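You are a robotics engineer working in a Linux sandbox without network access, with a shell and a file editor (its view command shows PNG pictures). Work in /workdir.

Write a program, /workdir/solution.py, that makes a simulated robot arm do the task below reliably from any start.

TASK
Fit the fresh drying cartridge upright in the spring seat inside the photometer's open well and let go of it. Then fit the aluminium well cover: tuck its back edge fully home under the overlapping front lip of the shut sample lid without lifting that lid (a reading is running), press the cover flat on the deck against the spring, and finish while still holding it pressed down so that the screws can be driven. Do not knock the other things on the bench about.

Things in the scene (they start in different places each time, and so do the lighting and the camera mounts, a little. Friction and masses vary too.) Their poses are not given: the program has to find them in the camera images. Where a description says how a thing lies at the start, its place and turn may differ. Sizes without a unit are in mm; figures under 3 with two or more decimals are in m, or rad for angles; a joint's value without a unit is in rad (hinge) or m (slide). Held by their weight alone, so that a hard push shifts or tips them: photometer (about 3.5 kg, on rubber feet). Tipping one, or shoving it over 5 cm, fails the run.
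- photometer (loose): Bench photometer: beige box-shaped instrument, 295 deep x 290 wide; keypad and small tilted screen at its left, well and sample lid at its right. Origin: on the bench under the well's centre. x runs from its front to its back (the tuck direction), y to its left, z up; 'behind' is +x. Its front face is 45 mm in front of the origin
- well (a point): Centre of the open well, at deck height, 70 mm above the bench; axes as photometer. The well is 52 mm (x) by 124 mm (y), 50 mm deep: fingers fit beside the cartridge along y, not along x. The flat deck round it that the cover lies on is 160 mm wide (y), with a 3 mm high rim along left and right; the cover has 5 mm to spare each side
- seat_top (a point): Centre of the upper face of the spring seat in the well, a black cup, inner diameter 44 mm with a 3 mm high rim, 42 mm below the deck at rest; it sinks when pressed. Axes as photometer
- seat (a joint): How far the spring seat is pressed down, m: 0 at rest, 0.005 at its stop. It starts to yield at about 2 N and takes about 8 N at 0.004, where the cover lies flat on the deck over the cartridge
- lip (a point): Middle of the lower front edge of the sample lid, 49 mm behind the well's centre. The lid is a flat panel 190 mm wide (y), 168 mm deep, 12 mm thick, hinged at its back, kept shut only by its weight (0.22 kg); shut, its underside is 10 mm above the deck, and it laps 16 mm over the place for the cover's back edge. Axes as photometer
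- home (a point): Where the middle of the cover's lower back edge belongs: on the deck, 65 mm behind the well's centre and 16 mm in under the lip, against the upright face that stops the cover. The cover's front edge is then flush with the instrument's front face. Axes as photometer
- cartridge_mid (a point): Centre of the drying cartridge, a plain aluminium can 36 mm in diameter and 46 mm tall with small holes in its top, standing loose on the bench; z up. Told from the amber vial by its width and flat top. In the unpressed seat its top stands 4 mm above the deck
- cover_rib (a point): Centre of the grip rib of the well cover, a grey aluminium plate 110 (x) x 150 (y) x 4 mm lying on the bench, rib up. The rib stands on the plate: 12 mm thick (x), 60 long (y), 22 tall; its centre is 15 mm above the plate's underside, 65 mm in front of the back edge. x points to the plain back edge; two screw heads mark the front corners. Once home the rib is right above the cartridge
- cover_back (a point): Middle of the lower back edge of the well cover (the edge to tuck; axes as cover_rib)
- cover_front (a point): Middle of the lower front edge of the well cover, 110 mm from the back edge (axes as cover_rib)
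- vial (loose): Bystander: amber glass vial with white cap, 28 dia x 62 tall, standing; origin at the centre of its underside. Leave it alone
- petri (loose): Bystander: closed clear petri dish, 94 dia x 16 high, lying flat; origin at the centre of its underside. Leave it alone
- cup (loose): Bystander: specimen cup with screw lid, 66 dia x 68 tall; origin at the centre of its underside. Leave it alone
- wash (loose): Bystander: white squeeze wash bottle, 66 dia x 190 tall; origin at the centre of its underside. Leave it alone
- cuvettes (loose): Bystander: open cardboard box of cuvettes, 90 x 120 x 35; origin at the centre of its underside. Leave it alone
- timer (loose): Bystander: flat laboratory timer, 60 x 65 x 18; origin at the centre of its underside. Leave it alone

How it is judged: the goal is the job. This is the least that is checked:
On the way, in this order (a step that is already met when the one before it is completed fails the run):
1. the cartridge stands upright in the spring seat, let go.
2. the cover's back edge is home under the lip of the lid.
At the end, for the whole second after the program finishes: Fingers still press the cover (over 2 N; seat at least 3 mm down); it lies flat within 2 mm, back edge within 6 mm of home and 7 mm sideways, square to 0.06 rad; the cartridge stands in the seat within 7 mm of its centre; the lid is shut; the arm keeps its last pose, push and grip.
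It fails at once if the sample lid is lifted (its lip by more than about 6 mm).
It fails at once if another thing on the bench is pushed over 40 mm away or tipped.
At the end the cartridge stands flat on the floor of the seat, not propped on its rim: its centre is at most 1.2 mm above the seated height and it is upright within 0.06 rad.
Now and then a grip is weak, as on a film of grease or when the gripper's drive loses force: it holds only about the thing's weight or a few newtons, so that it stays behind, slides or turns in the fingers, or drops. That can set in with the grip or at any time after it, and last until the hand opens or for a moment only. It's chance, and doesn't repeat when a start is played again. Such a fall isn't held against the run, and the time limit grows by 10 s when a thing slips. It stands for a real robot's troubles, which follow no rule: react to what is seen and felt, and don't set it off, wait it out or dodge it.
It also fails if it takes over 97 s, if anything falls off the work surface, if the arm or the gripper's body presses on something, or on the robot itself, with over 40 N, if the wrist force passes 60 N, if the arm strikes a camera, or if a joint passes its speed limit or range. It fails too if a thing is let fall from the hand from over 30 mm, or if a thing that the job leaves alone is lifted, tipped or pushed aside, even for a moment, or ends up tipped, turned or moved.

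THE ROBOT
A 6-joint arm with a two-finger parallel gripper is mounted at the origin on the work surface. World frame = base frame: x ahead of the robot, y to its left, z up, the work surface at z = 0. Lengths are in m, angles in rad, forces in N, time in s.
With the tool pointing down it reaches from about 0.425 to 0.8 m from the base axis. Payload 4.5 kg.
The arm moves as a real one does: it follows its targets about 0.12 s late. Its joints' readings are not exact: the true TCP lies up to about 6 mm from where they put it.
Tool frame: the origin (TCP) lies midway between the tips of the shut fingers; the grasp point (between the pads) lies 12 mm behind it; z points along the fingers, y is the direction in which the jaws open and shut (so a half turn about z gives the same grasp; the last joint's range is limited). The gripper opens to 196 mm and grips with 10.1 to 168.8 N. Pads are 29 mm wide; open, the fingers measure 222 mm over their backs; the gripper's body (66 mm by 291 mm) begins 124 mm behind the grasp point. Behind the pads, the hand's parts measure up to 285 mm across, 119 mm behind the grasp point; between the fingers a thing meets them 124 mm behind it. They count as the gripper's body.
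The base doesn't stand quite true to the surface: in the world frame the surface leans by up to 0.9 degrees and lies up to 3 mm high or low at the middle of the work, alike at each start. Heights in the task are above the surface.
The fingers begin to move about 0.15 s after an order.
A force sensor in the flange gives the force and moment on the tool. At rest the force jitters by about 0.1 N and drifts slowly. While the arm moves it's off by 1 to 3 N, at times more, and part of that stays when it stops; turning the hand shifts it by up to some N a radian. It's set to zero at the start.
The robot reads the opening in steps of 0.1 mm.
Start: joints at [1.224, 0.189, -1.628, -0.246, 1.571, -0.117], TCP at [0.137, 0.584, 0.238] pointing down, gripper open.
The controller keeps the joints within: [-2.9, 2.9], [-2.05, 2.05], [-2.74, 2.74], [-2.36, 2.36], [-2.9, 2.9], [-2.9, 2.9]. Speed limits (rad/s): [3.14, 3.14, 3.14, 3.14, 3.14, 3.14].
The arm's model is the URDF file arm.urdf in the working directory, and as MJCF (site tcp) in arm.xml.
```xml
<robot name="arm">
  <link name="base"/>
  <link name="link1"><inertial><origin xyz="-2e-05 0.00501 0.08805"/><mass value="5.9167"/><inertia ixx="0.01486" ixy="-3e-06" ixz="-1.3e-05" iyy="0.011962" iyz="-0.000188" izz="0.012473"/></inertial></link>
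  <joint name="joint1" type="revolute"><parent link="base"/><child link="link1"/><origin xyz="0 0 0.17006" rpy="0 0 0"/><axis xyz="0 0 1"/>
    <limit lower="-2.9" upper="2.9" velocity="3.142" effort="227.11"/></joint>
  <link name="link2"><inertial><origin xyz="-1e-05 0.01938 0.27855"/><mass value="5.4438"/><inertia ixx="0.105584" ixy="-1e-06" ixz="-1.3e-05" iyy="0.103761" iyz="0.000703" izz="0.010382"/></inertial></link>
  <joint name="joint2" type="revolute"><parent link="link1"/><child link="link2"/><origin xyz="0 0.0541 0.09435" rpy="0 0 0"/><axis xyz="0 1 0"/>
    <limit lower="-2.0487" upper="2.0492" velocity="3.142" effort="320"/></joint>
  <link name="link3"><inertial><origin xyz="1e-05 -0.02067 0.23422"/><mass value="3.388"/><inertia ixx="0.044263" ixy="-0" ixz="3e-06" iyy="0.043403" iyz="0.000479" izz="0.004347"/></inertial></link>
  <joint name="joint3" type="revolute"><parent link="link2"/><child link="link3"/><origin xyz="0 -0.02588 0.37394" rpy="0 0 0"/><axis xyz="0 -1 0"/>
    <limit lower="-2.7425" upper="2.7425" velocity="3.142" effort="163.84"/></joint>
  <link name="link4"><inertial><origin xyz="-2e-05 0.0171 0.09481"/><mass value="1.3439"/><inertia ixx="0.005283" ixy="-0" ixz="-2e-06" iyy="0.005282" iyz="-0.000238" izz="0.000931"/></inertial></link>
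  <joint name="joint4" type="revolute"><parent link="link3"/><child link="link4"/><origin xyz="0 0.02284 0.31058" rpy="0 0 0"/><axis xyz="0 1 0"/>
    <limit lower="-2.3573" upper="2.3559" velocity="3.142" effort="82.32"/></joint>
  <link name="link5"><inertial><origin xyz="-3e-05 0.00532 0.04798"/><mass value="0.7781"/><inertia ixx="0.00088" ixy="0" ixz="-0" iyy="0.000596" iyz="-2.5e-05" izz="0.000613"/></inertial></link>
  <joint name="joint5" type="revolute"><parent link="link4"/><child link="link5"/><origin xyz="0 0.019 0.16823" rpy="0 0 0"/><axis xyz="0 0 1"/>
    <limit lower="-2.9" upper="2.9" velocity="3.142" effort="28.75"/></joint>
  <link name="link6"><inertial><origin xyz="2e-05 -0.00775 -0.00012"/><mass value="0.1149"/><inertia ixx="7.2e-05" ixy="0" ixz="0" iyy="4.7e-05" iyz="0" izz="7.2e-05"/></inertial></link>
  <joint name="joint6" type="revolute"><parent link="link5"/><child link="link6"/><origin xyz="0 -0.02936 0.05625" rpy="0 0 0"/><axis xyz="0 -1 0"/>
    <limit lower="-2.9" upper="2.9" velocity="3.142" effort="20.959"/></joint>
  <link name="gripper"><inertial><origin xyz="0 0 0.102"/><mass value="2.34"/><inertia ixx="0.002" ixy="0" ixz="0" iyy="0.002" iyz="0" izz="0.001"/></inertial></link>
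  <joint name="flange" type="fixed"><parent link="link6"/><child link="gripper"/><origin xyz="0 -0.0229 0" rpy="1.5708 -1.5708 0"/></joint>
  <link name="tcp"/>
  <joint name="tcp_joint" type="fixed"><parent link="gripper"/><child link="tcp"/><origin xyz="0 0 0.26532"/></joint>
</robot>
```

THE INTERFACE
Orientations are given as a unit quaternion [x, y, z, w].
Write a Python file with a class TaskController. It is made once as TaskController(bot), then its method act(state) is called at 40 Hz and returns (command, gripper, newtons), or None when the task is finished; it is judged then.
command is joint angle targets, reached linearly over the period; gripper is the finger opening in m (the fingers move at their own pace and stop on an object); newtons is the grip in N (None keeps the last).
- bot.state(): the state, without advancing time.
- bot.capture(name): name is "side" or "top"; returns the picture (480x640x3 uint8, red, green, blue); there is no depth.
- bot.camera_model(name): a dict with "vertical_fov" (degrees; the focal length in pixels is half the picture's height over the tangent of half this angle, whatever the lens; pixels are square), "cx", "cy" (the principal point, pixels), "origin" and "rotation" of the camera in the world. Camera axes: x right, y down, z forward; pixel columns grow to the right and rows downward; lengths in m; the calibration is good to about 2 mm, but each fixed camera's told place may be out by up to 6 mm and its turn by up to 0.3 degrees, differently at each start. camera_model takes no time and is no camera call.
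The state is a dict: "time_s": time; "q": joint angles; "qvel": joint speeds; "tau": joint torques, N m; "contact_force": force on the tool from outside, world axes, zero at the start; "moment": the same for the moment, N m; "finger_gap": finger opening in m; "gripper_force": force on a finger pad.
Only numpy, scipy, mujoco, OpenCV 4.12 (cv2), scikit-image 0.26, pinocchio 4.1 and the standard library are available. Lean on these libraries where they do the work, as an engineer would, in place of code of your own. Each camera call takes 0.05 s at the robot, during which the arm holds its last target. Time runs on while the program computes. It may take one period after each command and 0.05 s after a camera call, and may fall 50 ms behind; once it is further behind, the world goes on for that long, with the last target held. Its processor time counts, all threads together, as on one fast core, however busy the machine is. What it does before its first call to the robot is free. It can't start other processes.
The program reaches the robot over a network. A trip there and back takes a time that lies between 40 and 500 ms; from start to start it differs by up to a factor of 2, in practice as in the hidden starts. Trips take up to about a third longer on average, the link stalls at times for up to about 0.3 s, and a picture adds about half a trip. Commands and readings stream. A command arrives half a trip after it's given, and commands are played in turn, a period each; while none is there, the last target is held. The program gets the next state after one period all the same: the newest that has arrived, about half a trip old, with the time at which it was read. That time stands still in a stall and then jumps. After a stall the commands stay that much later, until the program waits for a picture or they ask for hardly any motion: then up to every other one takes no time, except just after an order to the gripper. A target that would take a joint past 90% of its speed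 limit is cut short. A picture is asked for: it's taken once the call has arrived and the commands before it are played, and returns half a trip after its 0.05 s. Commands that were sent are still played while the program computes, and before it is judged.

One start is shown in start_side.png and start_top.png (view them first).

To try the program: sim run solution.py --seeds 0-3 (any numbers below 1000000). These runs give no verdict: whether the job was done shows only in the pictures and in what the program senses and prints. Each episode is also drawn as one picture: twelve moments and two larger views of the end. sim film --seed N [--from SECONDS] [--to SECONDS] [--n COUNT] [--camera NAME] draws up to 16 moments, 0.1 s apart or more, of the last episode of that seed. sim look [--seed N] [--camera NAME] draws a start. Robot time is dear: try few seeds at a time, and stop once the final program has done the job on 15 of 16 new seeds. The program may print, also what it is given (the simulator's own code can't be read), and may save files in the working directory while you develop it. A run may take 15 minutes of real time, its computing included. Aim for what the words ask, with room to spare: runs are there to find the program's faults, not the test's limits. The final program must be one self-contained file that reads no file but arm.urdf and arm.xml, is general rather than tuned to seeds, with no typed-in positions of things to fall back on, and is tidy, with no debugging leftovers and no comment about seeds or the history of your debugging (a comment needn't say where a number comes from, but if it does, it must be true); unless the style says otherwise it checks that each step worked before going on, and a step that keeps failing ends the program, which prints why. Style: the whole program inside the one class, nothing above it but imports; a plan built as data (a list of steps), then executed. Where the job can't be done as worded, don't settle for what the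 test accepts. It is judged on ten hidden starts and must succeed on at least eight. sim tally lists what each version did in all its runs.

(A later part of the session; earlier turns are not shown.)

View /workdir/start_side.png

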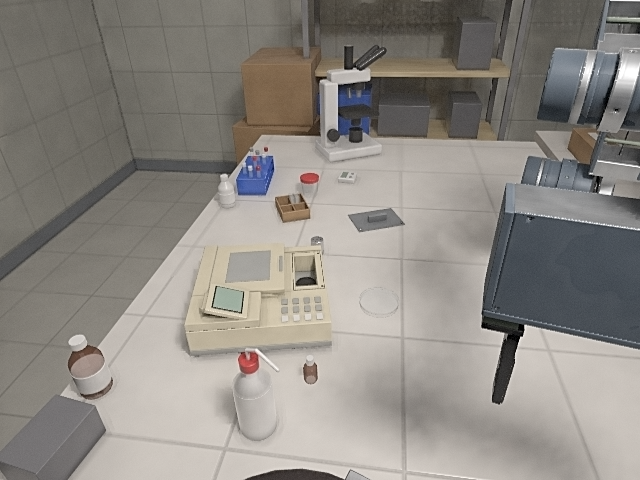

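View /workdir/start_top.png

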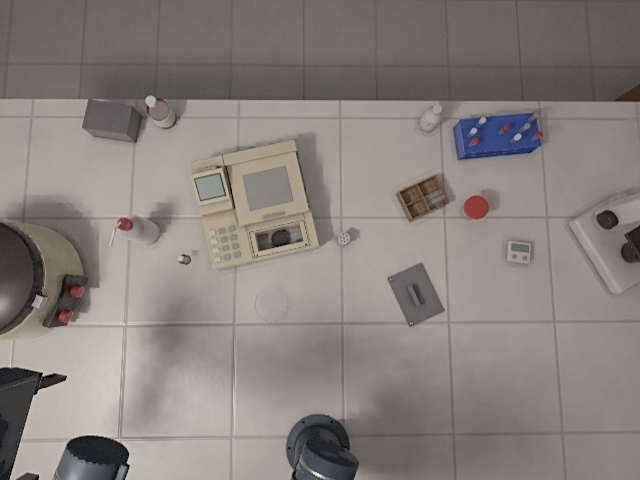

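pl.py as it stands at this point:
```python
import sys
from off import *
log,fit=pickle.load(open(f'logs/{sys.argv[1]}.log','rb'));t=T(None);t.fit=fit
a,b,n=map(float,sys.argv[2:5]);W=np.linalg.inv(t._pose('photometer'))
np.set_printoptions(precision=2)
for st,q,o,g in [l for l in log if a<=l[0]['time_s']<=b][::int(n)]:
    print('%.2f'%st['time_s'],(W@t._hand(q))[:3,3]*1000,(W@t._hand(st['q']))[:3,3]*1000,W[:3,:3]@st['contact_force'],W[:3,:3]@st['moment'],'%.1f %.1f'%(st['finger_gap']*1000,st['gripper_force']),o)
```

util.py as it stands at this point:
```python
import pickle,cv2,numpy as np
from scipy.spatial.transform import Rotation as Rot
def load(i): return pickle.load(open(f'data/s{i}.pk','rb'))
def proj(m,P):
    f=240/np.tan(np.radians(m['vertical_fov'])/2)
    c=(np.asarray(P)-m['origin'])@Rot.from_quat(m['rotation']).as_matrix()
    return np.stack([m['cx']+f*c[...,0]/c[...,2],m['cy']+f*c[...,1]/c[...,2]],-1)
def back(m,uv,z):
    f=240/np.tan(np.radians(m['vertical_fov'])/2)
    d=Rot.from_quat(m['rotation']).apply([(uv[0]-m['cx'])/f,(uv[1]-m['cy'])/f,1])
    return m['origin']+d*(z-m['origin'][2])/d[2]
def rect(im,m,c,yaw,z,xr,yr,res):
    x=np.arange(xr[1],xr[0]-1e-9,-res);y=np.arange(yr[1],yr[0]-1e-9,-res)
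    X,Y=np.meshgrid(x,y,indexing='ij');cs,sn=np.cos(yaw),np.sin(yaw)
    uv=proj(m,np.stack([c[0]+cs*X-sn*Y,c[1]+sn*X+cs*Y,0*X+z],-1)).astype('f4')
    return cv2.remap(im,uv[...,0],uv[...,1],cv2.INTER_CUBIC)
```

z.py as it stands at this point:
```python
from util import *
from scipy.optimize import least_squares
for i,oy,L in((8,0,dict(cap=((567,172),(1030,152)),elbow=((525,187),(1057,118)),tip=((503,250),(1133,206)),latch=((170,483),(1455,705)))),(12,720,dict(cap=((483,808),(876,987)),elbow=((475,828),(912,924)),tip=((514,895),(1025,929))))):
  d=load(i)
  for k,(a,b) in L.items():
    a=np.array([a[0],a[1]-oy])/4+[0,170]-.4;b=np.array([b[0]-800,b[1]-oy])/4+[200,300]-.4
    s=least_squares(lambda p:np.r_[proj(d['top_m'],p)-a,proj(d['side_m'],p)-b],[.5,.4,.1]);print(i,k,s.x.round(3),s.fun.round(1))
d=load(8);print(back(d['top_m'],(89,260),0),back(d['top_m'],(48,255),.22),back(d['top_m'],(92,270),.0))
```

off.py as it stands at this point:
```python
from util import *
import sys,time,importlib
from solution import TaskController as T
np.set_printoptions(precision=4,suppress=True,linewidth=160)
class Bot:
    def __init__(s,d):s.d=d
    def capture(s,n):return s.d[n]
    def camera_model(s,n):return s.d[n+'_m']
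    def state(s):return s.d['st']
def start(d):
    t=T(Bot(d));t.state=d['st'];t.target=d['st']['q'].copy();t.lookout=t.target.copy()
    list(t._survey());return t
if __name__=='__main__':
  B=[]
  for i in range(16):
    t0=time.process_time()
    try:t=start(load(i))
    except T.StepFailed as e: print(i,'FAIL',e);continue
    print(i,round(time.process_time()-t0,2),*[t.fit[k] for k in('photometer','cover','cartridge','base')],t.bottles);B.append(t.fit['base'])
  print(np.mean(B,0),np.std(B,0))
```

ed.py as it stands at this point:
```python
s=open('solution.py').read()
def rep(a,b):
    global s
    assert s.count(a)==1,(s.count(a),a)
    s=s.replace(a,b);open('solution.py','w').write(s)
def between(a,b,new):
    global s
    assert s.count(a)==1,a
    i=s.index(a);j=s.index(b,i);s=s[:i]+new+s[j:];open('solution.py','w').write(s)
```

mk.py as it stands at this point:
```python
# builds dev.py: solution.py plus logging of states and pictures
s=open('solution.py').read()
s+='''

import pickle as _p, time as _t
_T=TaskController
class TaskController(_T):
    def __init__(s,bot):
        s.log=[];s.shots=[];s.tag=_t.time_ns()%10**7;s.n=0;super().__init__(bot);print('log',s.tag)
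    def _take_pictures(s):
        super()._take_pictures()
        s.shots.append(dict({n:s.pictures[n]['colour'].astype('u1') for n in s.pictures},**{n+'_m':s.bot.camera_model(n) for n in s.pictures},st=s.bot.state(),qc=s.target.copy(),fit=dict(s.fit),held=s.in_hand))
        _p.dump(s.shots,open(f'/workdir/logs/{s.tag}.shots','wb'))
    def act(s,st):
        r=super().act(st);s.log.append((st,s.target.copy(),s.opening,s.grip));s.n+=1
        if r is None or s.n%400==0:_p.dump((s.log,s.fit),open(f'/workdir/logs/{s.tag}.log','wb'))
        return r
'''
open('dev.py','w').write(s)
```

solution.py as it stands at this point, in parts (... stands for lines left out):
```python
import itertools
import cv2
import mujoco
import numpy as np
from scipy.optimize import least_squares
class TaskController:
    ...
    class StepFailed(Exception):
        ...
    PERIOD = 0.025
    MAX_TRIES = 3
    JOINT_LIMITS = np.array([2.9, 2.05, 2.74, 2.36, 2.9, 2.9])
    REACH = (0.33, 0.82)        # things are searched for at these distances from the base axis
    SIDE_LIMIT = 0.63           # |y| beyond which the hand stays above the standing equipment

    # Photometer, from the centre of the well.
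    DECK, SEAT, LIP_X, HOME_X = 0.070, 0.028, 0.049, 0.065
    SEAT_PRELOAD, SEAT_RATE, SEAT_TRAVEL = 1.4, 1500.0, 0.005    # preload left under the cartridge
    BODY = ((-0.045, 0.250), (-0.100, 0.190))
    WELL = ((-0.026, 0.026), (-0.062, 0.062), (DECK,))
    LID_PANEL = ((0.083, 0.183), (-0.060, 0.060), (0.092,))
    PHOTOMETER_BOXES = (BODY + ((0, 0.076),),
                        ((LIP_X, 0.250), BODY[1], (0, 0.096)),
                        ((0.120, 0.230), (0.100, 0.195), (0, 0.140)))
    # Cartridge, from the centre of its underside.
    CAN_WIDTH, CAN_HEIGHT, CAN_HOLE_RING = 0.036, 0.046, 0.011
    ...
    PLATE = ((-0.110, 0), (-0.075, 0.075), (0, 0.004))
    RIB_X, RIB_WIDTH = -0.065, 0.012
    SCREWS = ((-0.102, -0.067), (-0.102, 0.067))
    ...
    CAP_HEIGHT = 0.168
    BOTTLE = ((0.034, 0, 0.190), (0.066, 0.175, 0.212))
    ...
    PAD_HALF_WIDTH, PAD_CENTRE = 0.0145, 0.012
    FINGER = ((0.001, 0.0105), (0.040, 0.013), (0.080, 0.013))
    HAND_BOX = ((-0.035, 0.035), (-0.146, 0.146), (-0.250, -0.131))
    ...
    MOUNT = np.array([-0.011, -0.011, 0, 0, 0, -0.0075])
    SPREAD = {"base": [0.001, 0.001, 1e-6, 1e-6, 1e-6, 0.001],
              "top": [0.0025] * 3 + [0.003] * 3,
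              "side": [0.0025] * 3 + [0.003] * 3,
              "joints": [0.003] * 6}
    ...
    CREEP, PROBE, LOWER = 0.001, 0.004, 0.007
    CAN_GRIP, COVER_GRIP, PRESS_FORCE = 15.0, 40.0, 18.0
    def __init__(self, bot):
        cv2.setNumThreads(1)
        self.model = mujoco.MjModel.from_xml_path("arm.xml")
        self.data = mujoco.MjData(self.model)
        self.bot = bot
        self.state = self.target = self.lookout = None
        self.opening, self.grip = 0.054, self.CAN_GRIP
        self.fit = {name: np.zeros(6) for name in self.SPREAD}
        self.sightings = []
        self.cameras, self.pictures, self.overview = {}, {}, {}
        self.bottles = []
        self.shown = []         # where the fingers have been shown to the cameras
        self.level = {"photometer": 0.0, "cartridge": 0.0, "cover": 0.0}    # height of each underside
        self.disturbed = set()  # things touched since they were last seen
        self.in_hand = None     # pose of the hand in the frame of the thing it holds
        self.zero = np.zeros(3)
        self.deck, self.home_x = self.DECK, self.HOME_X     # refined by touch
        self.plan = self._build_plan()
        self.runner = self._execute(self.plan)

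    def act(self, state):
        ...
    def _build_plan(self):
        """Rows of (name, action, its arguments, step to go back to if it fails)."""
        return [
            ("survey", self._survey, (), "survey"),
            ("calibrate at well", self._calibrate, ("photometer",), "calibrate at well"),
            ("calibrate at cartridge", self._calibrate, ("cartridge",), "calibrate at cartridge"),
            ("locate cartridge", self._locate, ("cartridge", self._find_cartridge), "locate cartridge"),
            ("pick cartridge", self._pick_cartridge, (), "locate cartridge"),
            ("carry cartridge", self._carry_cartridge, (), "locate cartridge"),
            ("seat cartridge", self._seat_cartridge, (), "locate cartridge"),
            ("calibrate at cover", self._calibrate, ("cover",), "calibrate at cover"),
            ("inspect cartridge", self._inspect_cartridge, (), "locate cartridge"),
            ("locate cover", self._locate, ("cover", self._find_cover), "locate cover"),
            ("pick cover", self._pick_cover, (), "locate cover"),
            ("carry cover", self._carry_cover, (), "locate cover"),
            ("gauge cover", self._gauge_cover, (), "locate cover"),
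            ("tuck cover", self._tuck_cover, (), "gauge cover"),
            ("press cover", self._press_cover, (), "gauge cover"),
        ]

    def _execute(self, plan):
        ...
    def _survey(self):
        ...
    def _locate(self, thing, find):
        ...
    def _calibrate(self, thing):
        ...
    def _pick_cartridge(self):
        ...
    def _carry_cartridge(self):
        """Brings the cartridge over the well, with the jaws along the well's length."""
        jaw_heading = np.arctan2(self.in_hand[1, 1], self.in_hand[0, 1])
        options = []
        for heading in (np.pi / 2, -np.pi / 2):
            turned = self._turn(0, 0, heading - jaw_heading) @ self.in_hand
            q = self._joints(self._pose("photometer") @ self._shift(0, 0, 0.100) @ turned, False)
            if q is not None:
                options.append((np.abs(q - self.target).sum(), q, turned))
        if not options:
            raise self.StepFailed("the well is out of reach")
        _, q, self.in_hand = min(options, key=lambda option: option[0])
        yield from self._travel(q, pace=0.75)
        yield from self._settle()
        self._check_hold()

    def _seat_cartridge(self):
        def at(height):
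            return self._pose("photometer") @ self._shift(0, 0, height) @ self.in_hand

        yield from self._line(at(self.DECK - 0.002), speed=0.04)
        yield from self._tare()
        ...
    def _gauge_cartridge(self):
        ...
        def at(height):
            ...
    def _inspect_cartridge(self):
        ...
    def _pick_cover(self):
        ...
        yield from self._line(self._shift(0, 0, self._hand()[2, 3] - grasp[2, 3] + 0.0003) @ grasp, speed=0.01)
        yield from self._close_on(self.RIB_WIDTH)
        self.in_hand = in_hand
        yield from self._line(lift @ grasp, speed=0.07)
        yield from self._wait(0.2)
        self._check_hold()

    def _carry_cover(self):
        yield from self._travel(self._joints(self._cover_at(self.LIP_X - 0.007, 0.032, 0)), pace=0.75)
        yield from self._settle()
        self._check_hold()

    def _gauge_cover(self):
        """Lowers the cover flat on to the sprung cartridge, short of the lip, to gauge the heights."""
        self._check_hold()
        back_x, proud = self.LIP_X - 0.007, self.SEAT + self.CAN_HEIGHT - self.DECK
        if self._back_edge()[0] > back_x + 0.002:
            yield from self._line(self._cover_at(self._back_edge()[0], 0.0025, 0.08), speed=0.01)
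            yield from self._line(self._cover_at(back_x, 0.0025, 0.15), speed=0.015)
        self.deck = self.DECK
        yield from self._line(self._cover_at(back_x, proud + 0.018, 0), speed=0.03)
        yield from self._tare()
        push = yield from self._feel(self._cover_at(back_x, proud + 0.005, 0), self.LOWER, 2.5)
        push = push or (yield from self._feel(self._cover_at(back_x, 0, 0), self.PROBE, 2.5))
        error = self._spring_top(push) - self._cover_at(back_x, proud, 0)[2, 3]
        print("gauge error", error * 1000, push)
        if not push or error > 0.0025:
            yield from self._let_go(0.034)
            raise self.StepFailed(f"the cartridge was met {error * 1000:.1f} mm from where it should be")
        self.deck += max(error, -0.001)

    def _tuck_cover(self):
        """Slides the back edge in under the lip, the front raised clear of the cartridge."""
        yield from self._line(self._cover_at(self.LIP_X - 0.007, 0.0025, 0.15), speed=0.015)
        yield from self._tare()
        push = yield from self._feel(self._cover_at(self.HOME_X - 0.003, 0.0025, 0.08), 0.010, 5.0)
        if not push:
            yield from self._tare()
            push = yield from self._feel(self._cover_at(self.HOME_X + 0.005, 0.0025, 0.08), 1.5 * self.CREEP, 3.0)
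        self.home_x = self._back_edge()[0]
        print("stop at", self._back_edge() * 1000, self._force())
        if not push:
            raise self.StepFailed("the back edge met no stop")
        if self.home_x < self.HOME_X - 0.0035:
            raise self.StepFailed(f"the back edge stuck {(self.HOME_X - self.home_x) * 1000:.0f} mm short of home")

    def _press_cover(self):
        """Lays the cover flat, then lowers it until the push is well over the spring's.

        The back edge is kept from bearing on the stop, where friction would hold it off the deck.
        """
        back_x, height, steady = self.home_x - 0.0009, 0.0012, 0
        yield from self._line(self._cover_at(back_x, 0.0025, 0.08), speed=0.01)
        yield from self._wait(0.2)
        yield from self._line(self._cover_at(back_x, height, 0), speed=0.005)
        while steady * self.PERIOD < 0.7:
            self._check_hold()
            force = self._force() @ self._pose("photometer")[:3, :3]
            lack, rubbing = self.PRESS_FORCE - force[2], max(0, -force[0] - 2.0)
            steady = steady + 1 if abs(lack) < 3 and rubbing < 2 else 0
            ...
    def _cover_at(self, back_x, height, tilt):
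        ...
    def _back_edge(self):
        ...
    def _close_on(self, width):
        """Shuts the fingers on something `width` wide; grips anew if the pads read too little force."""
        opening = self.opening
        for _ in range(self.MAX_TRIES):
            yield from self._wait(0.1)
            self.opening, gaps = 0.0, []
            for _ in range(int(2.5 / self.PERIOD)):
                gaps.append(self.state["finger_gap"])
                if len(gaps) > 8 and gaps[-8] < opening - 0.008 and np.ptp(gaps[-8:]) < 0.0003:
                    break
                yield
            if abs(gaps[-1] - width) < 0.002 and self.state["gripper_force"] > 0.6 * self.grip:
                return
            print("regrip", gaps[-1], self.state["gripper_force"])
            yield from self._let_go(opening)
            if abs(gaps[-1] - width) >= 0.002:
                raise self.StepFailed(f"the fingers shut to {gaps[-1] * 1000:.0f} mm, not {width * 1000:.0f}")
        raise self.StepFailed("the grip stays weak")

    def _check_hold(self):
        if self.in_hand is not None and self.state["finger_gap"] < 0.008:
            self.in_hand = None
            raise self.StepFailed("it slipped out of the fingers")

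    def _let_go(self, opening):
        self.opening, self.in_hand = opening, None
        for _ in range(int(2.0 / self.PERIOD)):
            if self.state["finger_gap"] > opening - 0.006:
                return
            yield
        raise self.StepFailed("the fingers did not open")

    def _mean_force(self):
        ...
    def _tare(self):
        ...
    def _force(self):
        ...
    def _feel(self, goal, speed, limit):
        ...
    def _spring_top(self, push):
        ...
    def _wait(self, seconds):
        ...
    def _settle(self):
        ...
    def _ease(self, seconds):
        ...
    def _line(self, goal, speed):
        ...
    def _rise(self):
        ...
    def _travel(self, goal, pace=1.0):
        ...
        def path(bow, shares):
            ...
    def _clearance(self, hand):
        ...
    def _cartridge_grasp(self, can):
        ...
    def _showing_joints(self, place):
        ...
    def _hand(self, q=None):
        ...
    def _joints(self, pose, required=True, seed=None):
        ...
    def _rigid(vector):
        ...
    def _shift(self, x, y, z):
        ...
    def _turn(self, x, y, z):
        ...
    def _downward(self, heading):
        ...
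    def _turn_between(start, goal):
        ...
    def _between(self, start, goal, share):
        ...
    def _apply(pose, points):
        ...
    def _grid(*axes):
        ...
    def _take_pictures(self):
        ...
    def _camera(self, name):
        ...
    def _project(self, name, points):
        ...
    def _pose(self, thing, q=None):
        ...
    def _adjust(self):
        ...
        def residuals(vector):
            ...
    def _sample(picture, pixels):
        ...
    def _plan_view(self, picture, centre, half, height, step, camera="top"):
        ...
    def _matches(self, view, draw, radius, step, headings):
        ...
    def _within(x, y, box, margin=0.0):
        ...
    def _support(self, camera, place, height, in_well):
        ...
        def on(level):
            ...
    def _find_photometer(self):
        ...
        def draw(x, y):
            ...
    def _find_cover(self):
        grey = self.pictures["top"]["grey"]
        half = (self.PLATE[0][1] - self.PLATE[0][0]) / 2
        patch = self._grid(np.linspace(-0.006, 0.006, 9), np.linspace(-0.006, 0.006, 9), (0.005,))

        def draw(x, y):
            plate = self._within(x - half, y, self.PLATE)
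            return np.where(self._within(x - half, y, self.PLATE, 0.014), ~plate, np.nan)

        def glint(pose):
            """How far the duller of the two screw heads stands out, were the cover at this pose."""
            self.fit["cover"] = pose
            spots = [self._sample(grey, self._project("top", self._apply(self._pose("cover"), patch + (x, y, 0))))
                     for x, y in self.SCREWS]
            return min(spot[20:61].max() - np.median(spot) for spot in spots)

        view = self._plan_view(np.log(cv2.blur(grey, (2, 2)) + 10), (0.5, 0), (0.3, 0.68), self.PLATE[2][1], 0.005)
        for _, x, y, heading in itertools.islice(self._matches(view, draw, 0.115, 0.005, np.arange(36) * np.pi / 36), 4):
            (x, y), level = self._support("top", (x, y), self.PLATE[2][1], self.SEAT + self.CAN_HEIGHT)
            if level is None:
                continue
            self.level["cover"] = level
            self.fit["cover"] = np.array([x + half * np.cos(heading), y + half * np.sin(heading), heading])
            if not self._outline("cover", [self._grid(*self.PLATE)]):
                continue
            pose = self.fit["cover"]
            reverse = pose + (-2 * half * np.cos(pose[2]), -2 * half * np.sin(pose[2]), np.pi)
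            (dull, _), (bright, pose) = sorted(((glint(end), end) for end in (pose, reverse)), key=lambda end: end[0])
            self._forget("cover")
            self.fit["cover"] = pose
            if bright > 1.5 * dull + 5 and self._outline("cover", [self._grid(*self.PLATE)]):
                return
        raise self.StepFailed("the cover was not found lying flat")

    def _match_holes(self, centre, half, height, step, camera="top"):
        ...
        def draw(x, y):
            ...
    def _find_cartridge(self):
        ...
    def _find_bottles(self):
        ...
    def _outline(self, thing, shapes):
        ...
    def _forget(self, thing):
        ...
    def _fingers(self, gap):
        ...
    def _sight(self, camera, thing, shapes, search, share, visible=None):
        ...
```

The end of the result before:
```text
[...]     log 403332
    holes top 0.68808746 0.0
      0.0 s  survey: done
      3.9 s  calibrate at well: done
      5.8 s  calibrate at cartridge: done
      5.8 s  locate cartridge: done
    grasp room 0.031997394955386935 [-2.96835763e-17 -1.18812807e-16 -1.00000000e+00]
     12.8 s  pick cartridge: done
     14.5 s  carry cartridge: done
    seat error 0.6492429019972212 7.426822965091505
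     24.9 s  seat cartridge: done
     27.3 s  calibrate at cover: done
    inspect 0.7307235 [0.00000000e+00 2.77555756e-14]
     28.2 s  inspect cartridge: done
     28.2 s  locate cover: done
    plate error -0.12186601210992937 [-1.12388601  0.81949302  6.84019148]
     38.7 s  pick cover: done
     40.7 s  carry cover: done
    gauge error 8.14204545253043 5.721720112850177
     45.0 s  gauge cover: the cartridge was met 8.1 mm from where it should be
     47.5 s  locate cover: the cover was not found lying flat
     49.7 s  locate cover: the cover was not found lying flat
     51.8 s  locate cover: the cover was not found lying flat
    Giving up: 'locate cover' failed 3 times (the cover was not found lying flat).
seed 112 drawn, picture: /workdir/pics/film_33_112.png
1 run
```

```bash
cd /workdir; python pl.py 403332 9 13 12 | cut -c1-125;python pl.py 403332 19 24 8 | cut -c1-125; cat > z.py <<'E'
from util import *
import sys
d=pickle.load(open(f'logs/{sys.argv[1]}.shots','rb'))[-1];p=np.r_[d['fit']['photometer'][:2],.07];o=[]
for c in('top','side'):
    u,v=proj(d[c+'_m'],p).astype(int);o.append(cv2.resize(d[c][v-60:v+60,u-70:u+70],None,fx=6,fy=6,interpolation=cv2.INTER_CUBIC))
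cv2.imwrite('pics/z.png',np.hstack(o)[...,::-1])
E
python z.py 403332
```

View /workdir/pics/z.png

```text
9.01 [-91.2  -14.86 121.94] [-94.95 -13.96 125.16] [-0.52 -1.63  0.27] [-0.04 -0.1   0.02] 54.0 0.0 0.054
9.30 [-91.2  -14.86  93.22] [-91.12 -14.67 125.62] [-0.09 -1.43  0.04] [-0.03  0.01  0.03] 54.0 0.0 0.054
9.54 [-91.19 -14.86  50.18] [-90.7  -14.74 114.33] [-0.93 -1.73  1.05] [-0.05 -0.    0.03] 54.0 0.0 0.054
9.89 [-91.18 -14.86  23.72] [-90.95 -14.8   69.9 ] [ 0.69 -1.81  0.26] [-0.04 -0.02  0.04] 54.0 0.0 0.054
10.20 [-91.18 -14.86  22.56] [-91.35 -14.89  32.07] [ 0.59 -1.94 -0.88] [-0.01 -0.03  0.05] 54.0 0.0 0.054
10.47 [-91.19 -14.86  28.88] [-91.2  -14.84  21.38] [-0.16 -1.52 -0.01] [-0.04 -0.02  0.04] 54.0 0.0 0.054
10.79 [-91.19 -14.86  28.88] [-91.35 -14.84  27.67] [-0.75 -2.29  0.37] [-0.01 -0.05  0.04] 54.0 0.0 0.0
11.08 [-91.19 -14.86  28.88] [-91.32 -14.85  28.7 ] [ 0.14 -2.28 -0.98] [-0.16 -0.09  0.03] 35.4 15.0 0.0
11.39 [-91.19 -14.86  29.89] [-91.27 -14.84  28.8 ] [-0.2  -1.22 -0.89] [-0.01 -0.03  0.03] 35.4 12.7 0.0
11.65 [-91.19 -14.86  47.55] [-91.22 -14.83  28.86] [-0.15 -1.27 -1.12] [-0.01 -0.04  0.04] 35.4 12.7 0.0
11.98 [-91.19 -14.86  83.84] [-91.39 -14.78  36.23] [ 1.04 -2.02 -1.75] [-0.02 -0.03  0.04] 35.4 12.7 0.0
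12.31 [-91.2  -14.86 115.83] [-91.14 -14.58  68.36] [-0.46 -1.68 -1.85] [-0.03 -0.03  0.05] 35.4 12.7 0.0
12.58 [-91.2  -14.86 125.82] [-90.95 -14.54 102.27] [ 0.45 -1.8  -1.12] [-0.01 -0.04  0.03] 35.4 12.7 0.0
12.88 [-91.07 -14.84 125.87] [-91.1  -14.69 122.89] [ 0.56 -1.52 -0.98] [-0.03 -0.03  0.04] 35.4 12.7 0.0
19.01 [ 0.3  -0.22 68.91] [ 0.3  -0.2  72.39] [-0.01 -1.58 -0.58] [-0.04 -0.02  0.06] 35.4 12.7 0.0
19.17 [ 0.3  -0.22 67.51] [ 0.3  -0.21 71.28] [ 0.3  -1.83 -0.07] [-0.03 -0.02  0.05] 35.4 12.7 0.0
19.39 [ 0.3  -0.22 66.1 ] [ 0.31 -0.22 69.7 ] [-0.12 -1.3  -0.21] [-0.02 -0.    0.04] 35.4 12.7 0.0
19.60 [ 0.3  -0.22 64.7 ] [ 0.31 -0.21 68.4 ] [ 0.04 -1.89 -0.51] [-0.02 -0.01  0.04] 35.4 12.7 0.0
19.75 [ 0.3  -0.22 63.3 ] [ 0.29 -0.17 67.36] [ 0.23 -1.48 -0.51] [-0.03 -0.02  0.03] 35.4 12.7 0.0
19.99 [ 0.3  -0.22 61.9 ] [ 0.3  -0.19 65.67] [-0.12 -1.52 -0.05] [-0.04 -0.01  0.03] 35.4 12.7 0.0
20.20 [ 0.3  -0.22 60.5 ] [ 0.3  -0.2  64.21] [ 0.18 -1.52 -0.08] [-0.03 -0.    0.05] 35.4 12.7 0.0
20.38 [ 0.3  -0.22 59.09] [ 0.3  -0.21 62.92] [ 0.36 -1.46  0.41] [-0.05 -0.02  0.03] 35.4 12.7 0.0
20.56 [ 0.3  -0.22 57.69] [ 0.31 -0.22 61.7 ] [-0.1  -1.7   0.14] [-0.04 -0.02  0.05] 35.4 12.7 0.0
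20.77 [ 0.3  -0.22 56.29] [ 0.31 -0.22 60.18] [ 0.41 -1.7  -0.38] [-0.05 -0.01  0.05] 35.4 12.7 0.0
20.98 [ 0.3  -0.22 54.89] [ 0.29 -0.17 58.72] [ 0.06 -1.85 -0.33] [-0.03 -0.02  0.04] 35.4 12.7 0.0
21.20 [ 0.3  -0.22 53.48] [ 0.3  -0.19 57.2 ] [ 0.07 -1.73  0.65] [-0.04  0.01  0.03] 35.4 12.7 0.0
21.37 [ 0.3  -0.22 52.08] [ 0.56 -0.15 56.34] [ 0.13 -1.33  1.93] [-0.03 -0.04  0.03] 35.4 12.7 0.0
21.58 [ 0.3  -0.22 50.68] [ 0.4  -0.19 54.63] [ 0.28 -1.49  1.66] [ 0.03 -0.03  0.05] 35.4 12.7 0.0
21.77 [ 0.31 -0.22 49.28] [ 0.34 -0.22 53.2 ] [ 0.38 -1.25  1.1 ] [ 0.04 -0.02  0.04] 35.4 12.7 0.0
22.01 [ 0.31 -0.22 47.88] [ 0.3  -0.2  51.52] [-0.06 -1.71  1.49] [-0.07 -0.02  0.05] 35.4 12.7 0.0
22.18 [ 0.31 -0.22 46.47] [ 0.3  -0.2  50.36] [-0.12 -1.99  1.48] [-0.09 -0.01  0.06] 35.4 12.7 0.0
22.38 [ 0.31 -0.22 45.07] [ 0.31 -0.2  48.97] [-0.   -1.82  1.8 ] [-0.1   0.06  0.06] 35.4 15.0 0.0
22.58 [ 0.31 -0.22 44.9 ] [ 0.49 -0.16 47.74] [-1.28 -1.56  3.74] [-0.09  0.21  0.04] 35.4 15.0 0.0
22.76 [ 0.31 -0.22 44.9 ] [ 0.59 -0.14 46.63] [-0.62 -1.46  5.47] [-0.11  0.31  0.06] 35.4 15.0 0.0
23.00 [ 0.31 -0.22 44.9 ] [ 0.77 -0.11 45.54] [-1.24 -2.04  7.35] [-0.12  0.4   0.05] 35.4 15.0 0.0
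23.18 [ 0.31 -0.22 45.66] [ 0.82 -0.09 45.53] [-1.36 -1.82  7.23] [-0.13  0.42  0.05] 35.4 15.0 0.0
23.38 [ 0.3  -0.22 48.54] [ 0.82 -0.1  45.52] [-1.33 -2.34  7.41] [-0.13  0.41  0.05] 35.4 15.0 0.0
23.56 [ 0.3  -0.22 48.54] [ 0.81 -0.1  45.52] [-0.85 -1.99  7.76] [-0.09  0.28  0.05] 35.4 15.0 0.052
23.80 [ 0.3  -0.22 48.54] [ 0.24 -0.18 47.1 ] [ 1.38 -1.43  5.05] [ 0.02 -0.31  0.04] 35.4 15.0 0.052
24.00 [ 0.3  -0.22 48.82] [-0.57 -0.32 46.99] [ 0.61 -2.04 -0.03] [-0.03 -0.03  0.05] 50.1 0.0 0.052
```

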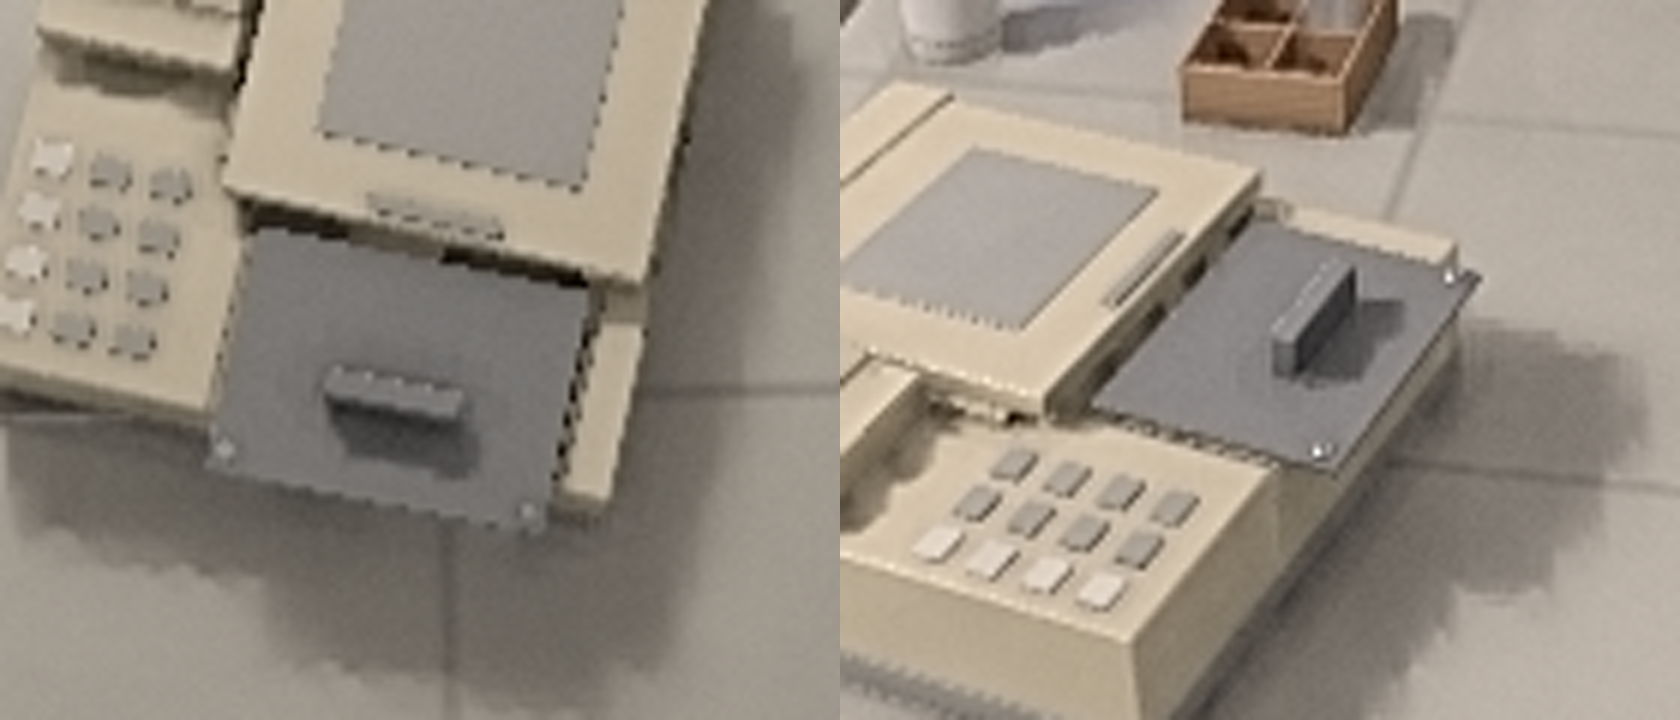

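```bash
cd /workdir; cat > gf.py <<'E'
import pickle,glob,numpy as np,os
for f in sorted(glob.glob('logs/*.log'),key=os.path.getmtime):
    log,_=pickle.load(open(f,'rb'));o=[];last=None
    for st,q,op,g in log:
        if op==0 and (abs(st['finger_gap']-.0355)<.0003 and g==15 or abs(st['finger_gap']-.0118)<.0004):
            v=st['gripper_force']
            if last is None or abs(v-last)>(.08*g if g>20 else .7):o.append('%.1f:%.1f'%(st['time_s'],v));last=v
    print(f,*o)
E
python gf.py
cat > rl.py <<'E'
from off import *
S=pickle.load(open('logs/403332.shots','rb'));t=start(S[0]);t.fit=dict(S[-1]['fit']);t.bot.d=S[-1];t._take_pictures();t._forget('cover')
o=t._sight;m=t._matches
def mm(*a):
    for x in m(*a):print('cand',np.array(x));yield x
t._matches=mm
def ss(c,th,sh,se,share,**k):
    r=o(c,th,sh,se,0.,**k);n=[s for s in np.arange(.4,1,.05) if o(c,th,sh,se,s)];print(c,n[-1:] );return o(c,th,sh,se,share)
t._sight=ss
print(t.fit['photometer'])
t._find_cover();print(t._apply(np.linalg.inv(t._pose('photometer')),t._pose('cover')[:3,3]),t.fit['cover'])
E
python rl.py 2>&1 | tail -20
```

```text
logs/2522715.log 9.1:18.8 9.1:15.0
logs/4255455.log 8.5:14.0 8.6:15.0 28.8:46.2 36.4:43.0
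logs/2609032.log 9.2:15.7 9.2:15.0 34.2:44.4 51.7:41.2 57.3:44.4
logs/2177655.log 9.3:13.1 9.3:15.0 35.5:42.7
logs/1121512.log 9.6:15.0 36.7:43.8 54.8:40.6
logs/7034301.log 11.9:15.0 40.3:45.2
logs/6914195.log 9.2:15.0 36.3:41.8
logs/4805197.log 8.8:12.3 8.8:15.0 36.4:45.1 55.4:41.9 59.0:45.1
logs/4056090.log 9.2:11.5 9.3:15.0 9.5:13.8 36.6:44.3 48.4:41.1 59.1:44.5
logs/2665825.log 10.2:15.1 35.8:41.3
logs/4589905.log 9.5:15.0 35.5:44.9
logs/8157709.log 9.2:15.0 9.4:6.7 9.4:4.7 9.5:4.0 18.2:16.1 18.2:15.0 21.9:10.1 22.0:9.0 39.5:10.0 39.6:15.0 63.3:20.0 63.3:45.0
logs/5750972.log 9.3:17.6 9.3:15.0 36.2:45.8 36.9:42.6 63.3:45.8
logs/3587619.log 9.8:15.1 36.0:42.8
logs/403332.log 11.1:15.0 11.3:13.8 11.3:12.9 22.4:15.0 37.0:40.0
holes top 0.68808746 0.0
[ 0.6377  0.0259 -0.2449]
cand [0.7456 0.385  0.68   1.5708]
top [np.float64(0.4)]
cand [0.647  0.795  0.     2.8798]
cand [ 0.6456  0.71   -0.335   0.    ]
top [np.float64(0.55)]
cand [ 0.5211  0.61   -0.5     1.5708]
top []
Traceback (most recent call last):
  File "/workdir/rl.py", line 11, in <module>
    t._find_cover();print(t._apply(np.linalg.inv(t._pose('photometer')),t._pose('cover')[:3,3]),t.fit['cover'])
    ~~~~~~~~~~~~~^^
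  File "/workdir/solution.py", line 755, in _find_cover
    raise self.StepFailed("the cover was not found lying flat")
solution.TaskController.StepFailed: the cover was not found lying flat
```

```bash
cd /workdir; wc solution.py; cat > rl2.py <<'E'
from off import *
import io,contextlib
S=pickle.load(open('logs/403332.shots','rb'))
def trial(t,k):
    for p in t.pictures.values():
        c=p['colour'];p['grey']=np.maximum(cv2.cvtColor(c,cv2.COLOR_RGB2GRAY)+k*(c[...,0]-c[...,2]),0)
    t._forget('cover');o=T._sight.__get__(t);m=T._matches.__get__(t);out=[]
    def mm(*a):
        for x in m(*a):out.append(np.array(x[:3]).round(2));yield x
    t._matches=mm
    def ss(c,th,sh,se,share,**k):
        n=[s for s in np.arange(.4,1,.05) if o(c,th,sh,se,s)];out.append(c+'%.2f'%max(n+[0]));return o(c,th,sh,se,.55)
    t._sight=ss
    try:t._find_cover();out.append(t._apply(np.linalg.inv(t._pose('photometer')),t._pose('cover')[:3,3]));out.append(t.fit['cover'][2]-t.fit['photometer'][2])
    except T.StepFailed:out.append('FAIL')
    print(k,*out)
for k in(0,1,2,3):
    t=start(S[0]);t.fit=dict(S[-1]['fit']);t.bot.d=S[-1];t._take_pictures();trial(t,k)
for i in (2,7,8,12,15):
  for k in (0,2):
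    t=start(load(i));trial(t,k)
E
python rl2.py 2>&1 | grep -v holes
```

```text
  869  4831 44485 solution.py
0 [0.75 0.39 0.68] top0.40 [0.65 0.8  0.  ] [ 0.65  0.71 -0.33] top0.55 side0.65 top0.55 side0.65 [ 0.2138 -0.3237  0.    ] 0.19929899378812976
1 [0.7 0.8 0. ] [0.67 0.39 0.68] top0.00 [ 0.57  0.7  -0.32] top0.50 [0.53 0.5  0.52] top0.00 FAIL
2 [ 0.71  0.8  -0.  ] [0.61 0.34 0.68] top0.00 [0.55 0.65 0.02] top0.60 side0.65 top0.65 side0.65 [-0.0574  0.0003  0.074 ] 3.1428108379046322
3 [ 0.72  0.8  -0.  ] [0.6  0.34 0.68] top0.00 [0.58 0.65 0.02] top0.65 side0.60 [0.55 0.5  0.52] top0.00 FAIL
0 [ 0.9   0.46 -0.4 ] top0.95 side0.95 top0.95 side0.95 [-0.135  -0.4356  0.    ] 2.9548528584522433
2 [ 0.92  0.46 -0.4 ] top0.95 side0.95 top0.95 side0.95 [-0.135  -0.4356  0.    ] 2.954108577559183
0 [ 0.83  0.47 -0.38] top0.95 side0.95 top0.95 side0.95 [-0.1046 -0.5325  0.    ] 2.2858137860429126
2 [ 0.87  0.47 -0.38] top0.95 side0.95 top0.95 side0.95 [-0.1047 -0.5326  0.    ] 2.2869350928645638
0 [0.8  0.71 0.13] [ 0.68  0.5  -0.34] top0.90 side0.95 top0.90 side0.95 [-0.1297 -0.4734  0.    ] 4.551648912410991
2 [0.81 0.71 0.13] [ 0.78  0.5  -0.34] top0.90 side0.95 top0.90 side0.95 [-0.1295 -0.4733  0.    ] 4.554587829650563
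0 [0.72 0.8  0.12] [ 0.69  0.73 -0.26] top0.70 side0.75 [ 0.63  0.52 -0.31] top0.95 side0.85 top0.95 side0.85 [-0.0853 -0.4054  0.    ] 2.3445971454405243
2 [0.74 0.8  0.11] [ 0.7   0.52 -0.31] top0.95 side0.85 top0.95 side0.85 [-0.0853 -0.4053  0.    ] 2.3442089662577605
0 [ 0.79  0.59 -0.24] top0.95 side0.95 top0.95 side0.95 [ 0.0544 -0.261   0.    ] 0.6583509588477302
2 [ 0.86  0.59 -0.24] top0.90 side0.95 top0.95 side0.95 [ 0.0544 -0.2611  0.    ] 0.6589525018648882
```

```bash
cd /workdir; python - <<'E'
from ed import *
rep('''            ("gauge cover", self._gauge_cover, (), "locate cover"),
            ("tuck cover", self._tuck_cover, (), "gauge cover"),
            ("press cover", self._press_cover, (), "gauge cover"),
''','''            ("secure cover", self._secure_cover, (), "locate cover"),
            ("gauge cover", self._gauge_cover, (), "secure cover"),
            ("tuck cover", self._tuck_cover, (), "secure cover"),
            ("press cover", self._press_cover, (), "secure cover"),
''')
rep('''        self.in_hand = None     # pose of the hand in the frame of the thing it holds
''','''        self.holding = False
        self.in_hand = None     # pose of the hand in the frame of the thing it last gripped
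''')
rep('''        if self.in_hand is not None and self.state["finger_gap"] < 0.008:
            self.in_hand = None''','''        if self.holding and self.state["finger_gap"] < 0.008:
            self.holding = False''')
rep("self.opening, self.in_hand = opening, None","self.opening, self.holding = opening, False")
rep('''> 0.6 * self.grip:
                return''','''> 0.9 * self.grip:
                self.holding = True
                return''')
rep("    DECK, SEAT, LIP_X, HOME_X = 0.070, 0.028, 0.049, 0.065\n","    DECK, SEAT, LIP_X, HOME_X = 0.070, 0.028, 0.049, 0.065\n    PROUD = 0.004               # the seated cartridge's top above the deck\n    ENTRY_X = LIP_X - 0.007     # where the cover's back edge is lowered\n")
between("    def _carry_cover","    def _tuck_cover",'''    def _carry_cover(self):
        self.deck = self.DECK
        yield from self._travel(self._joints(self._cover_at(self.ENTRY_X, 0.032, 0)), pace=0.75)
        yield from self._wait(0.1)
        self._check_hold()
        yield from self._line(self._cover_at(self.ENTRY_X, self.PROUD + 0.020, 0), speed=0.03)

    def _secure_cover(self):
        """Grips the cover anew, by touch, if it has come to lie loose on the cartridge."""
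        if self.holding:
            return
        back_x, _, height = self._back_edge()
        yield from self._let_go(0.034)
        yield from self._line(self._cover_at(back_x, height - self.deck + 0.004, 0), speed=0.02)
        error = yield from self._feel_for_cartridge(back_x)
        if error > 0.0025:
            raise self.StepFailed("the cover does not lie flat on the cartridge")
        yield from self._close_on(self.RIB_WIDTH)

    def _gauge_cover(self):
        """Lowers the cover flat on to the sprung cartridge, short of the lip, to check its height."""
        back_x = self._back_edge()[0]
        if back_x > self.ENTRY_X + 0.002:
            yield from self._line(self._cover_at(back_x, 0.0025, 0.08), speed=0.01)
            yield from self._line(self._cover_at(self.ENTRY_X, 0.0025, 0.15), speed=0.015)
        self.deck = self.DECK
        height = max(self.PROUD + 0.004, (np.linalg.inv(self._cover_at(0, 0, 0)) @ self._hand(self.target))[2, 3] * -1)
        yield from self._line(self._cover_at(self.ENTRY_X, height, 0), speed=0.02)
        error = yield from self._feel_for_cartridge(self.ENTRY_X)
        if error > 0.0025:
            yield from self._let_go(0.034)
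            raise self.StepFailed(f"the cover met something {error * 1000:.1f} mm too high")
        self.deck += max(error, -0.001)

    def _feel_for_cartridge(self, back_x):
        """Goes down until the seat's spring is felt through the cover; returns how much too high that was."""
        yield from self._tare()
        push = 0.0
        for height, speed in ((self.PROUD + 0.003, self.LOWER), (0.0, self.PROBE)):
            goal = self._cover_at(back_x, height, 0)
            if not push and goal[2, 3] < self._hand(self.target)[2, 3] - 0.002:
                push = yield from self._feel(goal, speed, 2.5)
        if not push:
            raise self.StepFailed("the seat's spring was not felt through the cover")
        print("gauge", (self._spring_top(push) - self._cover_at(back_x, self.PROUD, 0)[2, 3]) * 1000, push)
        return self._spring_top(push) - self._cover_at(back_x, self.PROUD, 0)[2, 3]

''')
between('''        back_x = self._back_edge()[0]
        if back_x >''','''        error = yield from self._feel_for_cartridge(self.ENTRY_X)''','''        yield from self._settle()
        back_x, _, level = self._back_edge()
        if back_x > self.ENTRY_X + 0.002:
            yield from self._line(self._cover_at(back_x, 0.0025, 0.08), speed=0.01)
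            yield from self._line(self._cover_at(self.ENTRY_X, 0.0025, 0.15), speed=0.015)
        self.deck = self.DECK
        if level < self.DECK + self.PROUD + 0.004:
            yield from self._line(self._cover_at(self.ENTRY_X, self.PROUD + 0.004, 0), speed=0.02)
''')
rep("self._cover_at(self.LIP_X - 0.007, 0.0025, 0.15)","self._cover_at(self.ENTRY_X, 0.0025, 0.15)")
rep('''        grey = self.pictures["top"]["grey"]
        half =''','''        grey, colour = self.pictures["top"]["grey"], self.pictures["top"]["colour"]
        warm = np.maximum(grey + 2 * (colour[..., 0] - colour[..., 2]), 0)     # the plate is dark and cool
        half =''')
rep("np.log(cv2.blur(grey, (2, 2)) + 10)","np.log(cv2.blur(warm, (3, 3)) + 10)")
rep("bright > 1.5 * dull + 5","bright > 1.5 * dull + 7")
rep("np.arange(36) * np.pi / 36), 4)","np.arange(36) * np.pi / 36), 6)")
E
OMP_NUM_THREADS=1 python off.py | grep -v holes | cut -c1-90
python mk.py
cat dev.py > inj.py; cat >> inj.py <<'E'

_D=TaskController
class TaskController(_D):
    """Test harness: the first grip on each thing is taken too high, as if it had slid down."""
    done=()
    def _close_on(s,w):
        if w not in s.done:
            s.done+=(w,)
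            yield from s._line(s._shift(0,0,.008)@s._hand(s.target),.03)
        yield from super()._close_on(w)
E
sim run inj.py --seeds 113 | grep -v -e sight -e printed
```

```text
0 1.44 [0.5906 0.0444 0.2237] [ 0.512  -0.2139  2.1224] [0.548  0.4188 0.    ] [ 0.      0
1 1.32 [ 0.5836  0.1206 -0.2445] [ 0.4019 -0.3809  4.1569] [0.4419 0.3936 0.    ] [-0.  0.
2 1.42 [ 0.6322  0.0208 -0.2105] [ 0.4091 -0.377   2.7444] [ 0.4891 -0.1246  0.    ] [-0.0
3 1.03 [ 0.616  -0.0295  0.037 ] [ 0.424  -0.3568  3.6888] [0.5619 0.2896 0.    ] [-0.    
4 1.04 [ 0.5991 -0.0262 -0.2105] [ 0.4476 -0.3242  2.5634] [ 0.5151 -0.1688  0.    ] [ 0.0
5 1.2 [ 0.5242  0.1625 -0.1098] [ 0.5361 -0.3366  0.9874] [ 0.5077 -0.1238  0.    ] [-0.00
6 1.36 [ 0.5874 -0.0836 -0.0636] [ 0.5355 -0.3567  5.5391] [0.3491 0.3365 0.    ] [-0.0002
7 1.27 [ 0.6121  0.1786 -0.1337] [ 0.4373 -0.3352  2.1524] [ 0.4544 -0.0206  0.    ] [ 0.0
8 1.3 [0.5537 0.0946 0.144 ] [ 0.4933 -0.3925  4.6956] [0.5125 0.4885 0.    ] [ 0.      0.
9 1.35 [0.6541 0.0561 0.1354] [ 0.4581 -0.1705  1.5362] [0.5255 0.2983 0.    ] [-0.     -0
10 1.33 [ 0.5429 -0.039  -0.1777] [ 0.5598 -0.3079  1.1575] [0.3903 0.3863 0.    ] [-0.000
11 1.29 [ 0.617   0.013  -0.2329] [ 0.5874 -0.325   4.8076] [0.4414 0.3716 0.    ] [-0.000
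12 1.43 [ 0.635   0.1216 -0.1542] [ 0.4884 -0.2658  2.19  ] [0.3803 0.4473 0.    ] [ 0.   
13 1.4 [ 0.5738  0.0951 -0.1209] [ 0.4346 -0.2189  1.0049] [ 0.4432 -0.0033  0.    ] [ 0. 
14 1.44 [ 0.5632 -0.0637  0.185 ] [ 0.5939 -0.3124  1.1523] [0.4029 0.3139 0.    ] [-0.000
15 1.43 [ 0.6449  0.0447 -0.2233] [ 0.6402 -0.2219  0.435 ] [0.4237 0.0335 0.    ] [-0.000
[-0.0001  0.0002  0.      0.     -0.     -0.0001] [0.0001 0.0002 0.     0.     0.     0.00
seed 113: ran (80.95 s, 1.62 s of it while the program computed)
  peaks (forces smoothed over 0.04 s; joint_speed as a share of its limit): {'wrist_N': 17.55, 'joint_speed': 0.71}
    log 5819046
    holes top 0.73066014 0.0
      0.0 s  survey: done
      3.3 s  calibrate at well: done
      5.3 s  calibrate at cartridge: done
      5.3 s  locate cartridge: done
    grasp room 0.030947311389848492 [ 1.22280125e-16  6.72077058e-18 -1.00000000e+00]
     10.9 s  pick cartridge: it slipped out of the fingers
    holes top 0.7620368 0.0
     13.0 s  locate cartridge: done
    grasp room 0.04176956049000374 [ 1.19852995e-16 -2.51566594e-17 -1.00000000e+00]
     19.9 s  pick cartridge: done
     22.4 s  carry cartridge: done
    seat error 0.7779504448235177 7.784839624166548
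     32.4 s  seat cartridge: done
     34.8 s  calibrate at cover: done
    inspect 0.8061222 [ 0.5 -0.5]
     35.7 s  inspect cartridge: done
     35.7 s  locate cover: done
    plate error 0.6818347604954947 [-1.70838944  1.18003861  6.66774347]
     45.8 s  pick cover: done
     47.5 s  carry cover: done
     47.5 s  secure cover: done
    gauge 7.288306734023739 5.943997759143864
     51.8 s  gauge cover: the cover met something 7.3 mm too high
    gauge -0.5489120391990454 4.825675654555886
    regrip 0.011926 16.174411640377002
     58.2 s  secure cover: done
    gauge 0.7669944036663157 5.018591994588015
     63.0 s  gauge cover: done
    stop at [65.26232366  0.14444843 72.89134233] [-6.78881679  0.86944188  3.52860061]
     70.4 s  tuck cover: done
    pressed at -0.10297918569308895 [ 6.46602302e+01 -5.60421235e-02  7.06640152e+01] [-3.55703327 -1.92556181 17.39029522] [-0.43202051  1.3676638   0.07679878]
     79.4 s  press cover: done
    Finished: the cover is home and held down.
seed 113 drawn, picture: /workdir/pics/film_34_113.png
1 run
```

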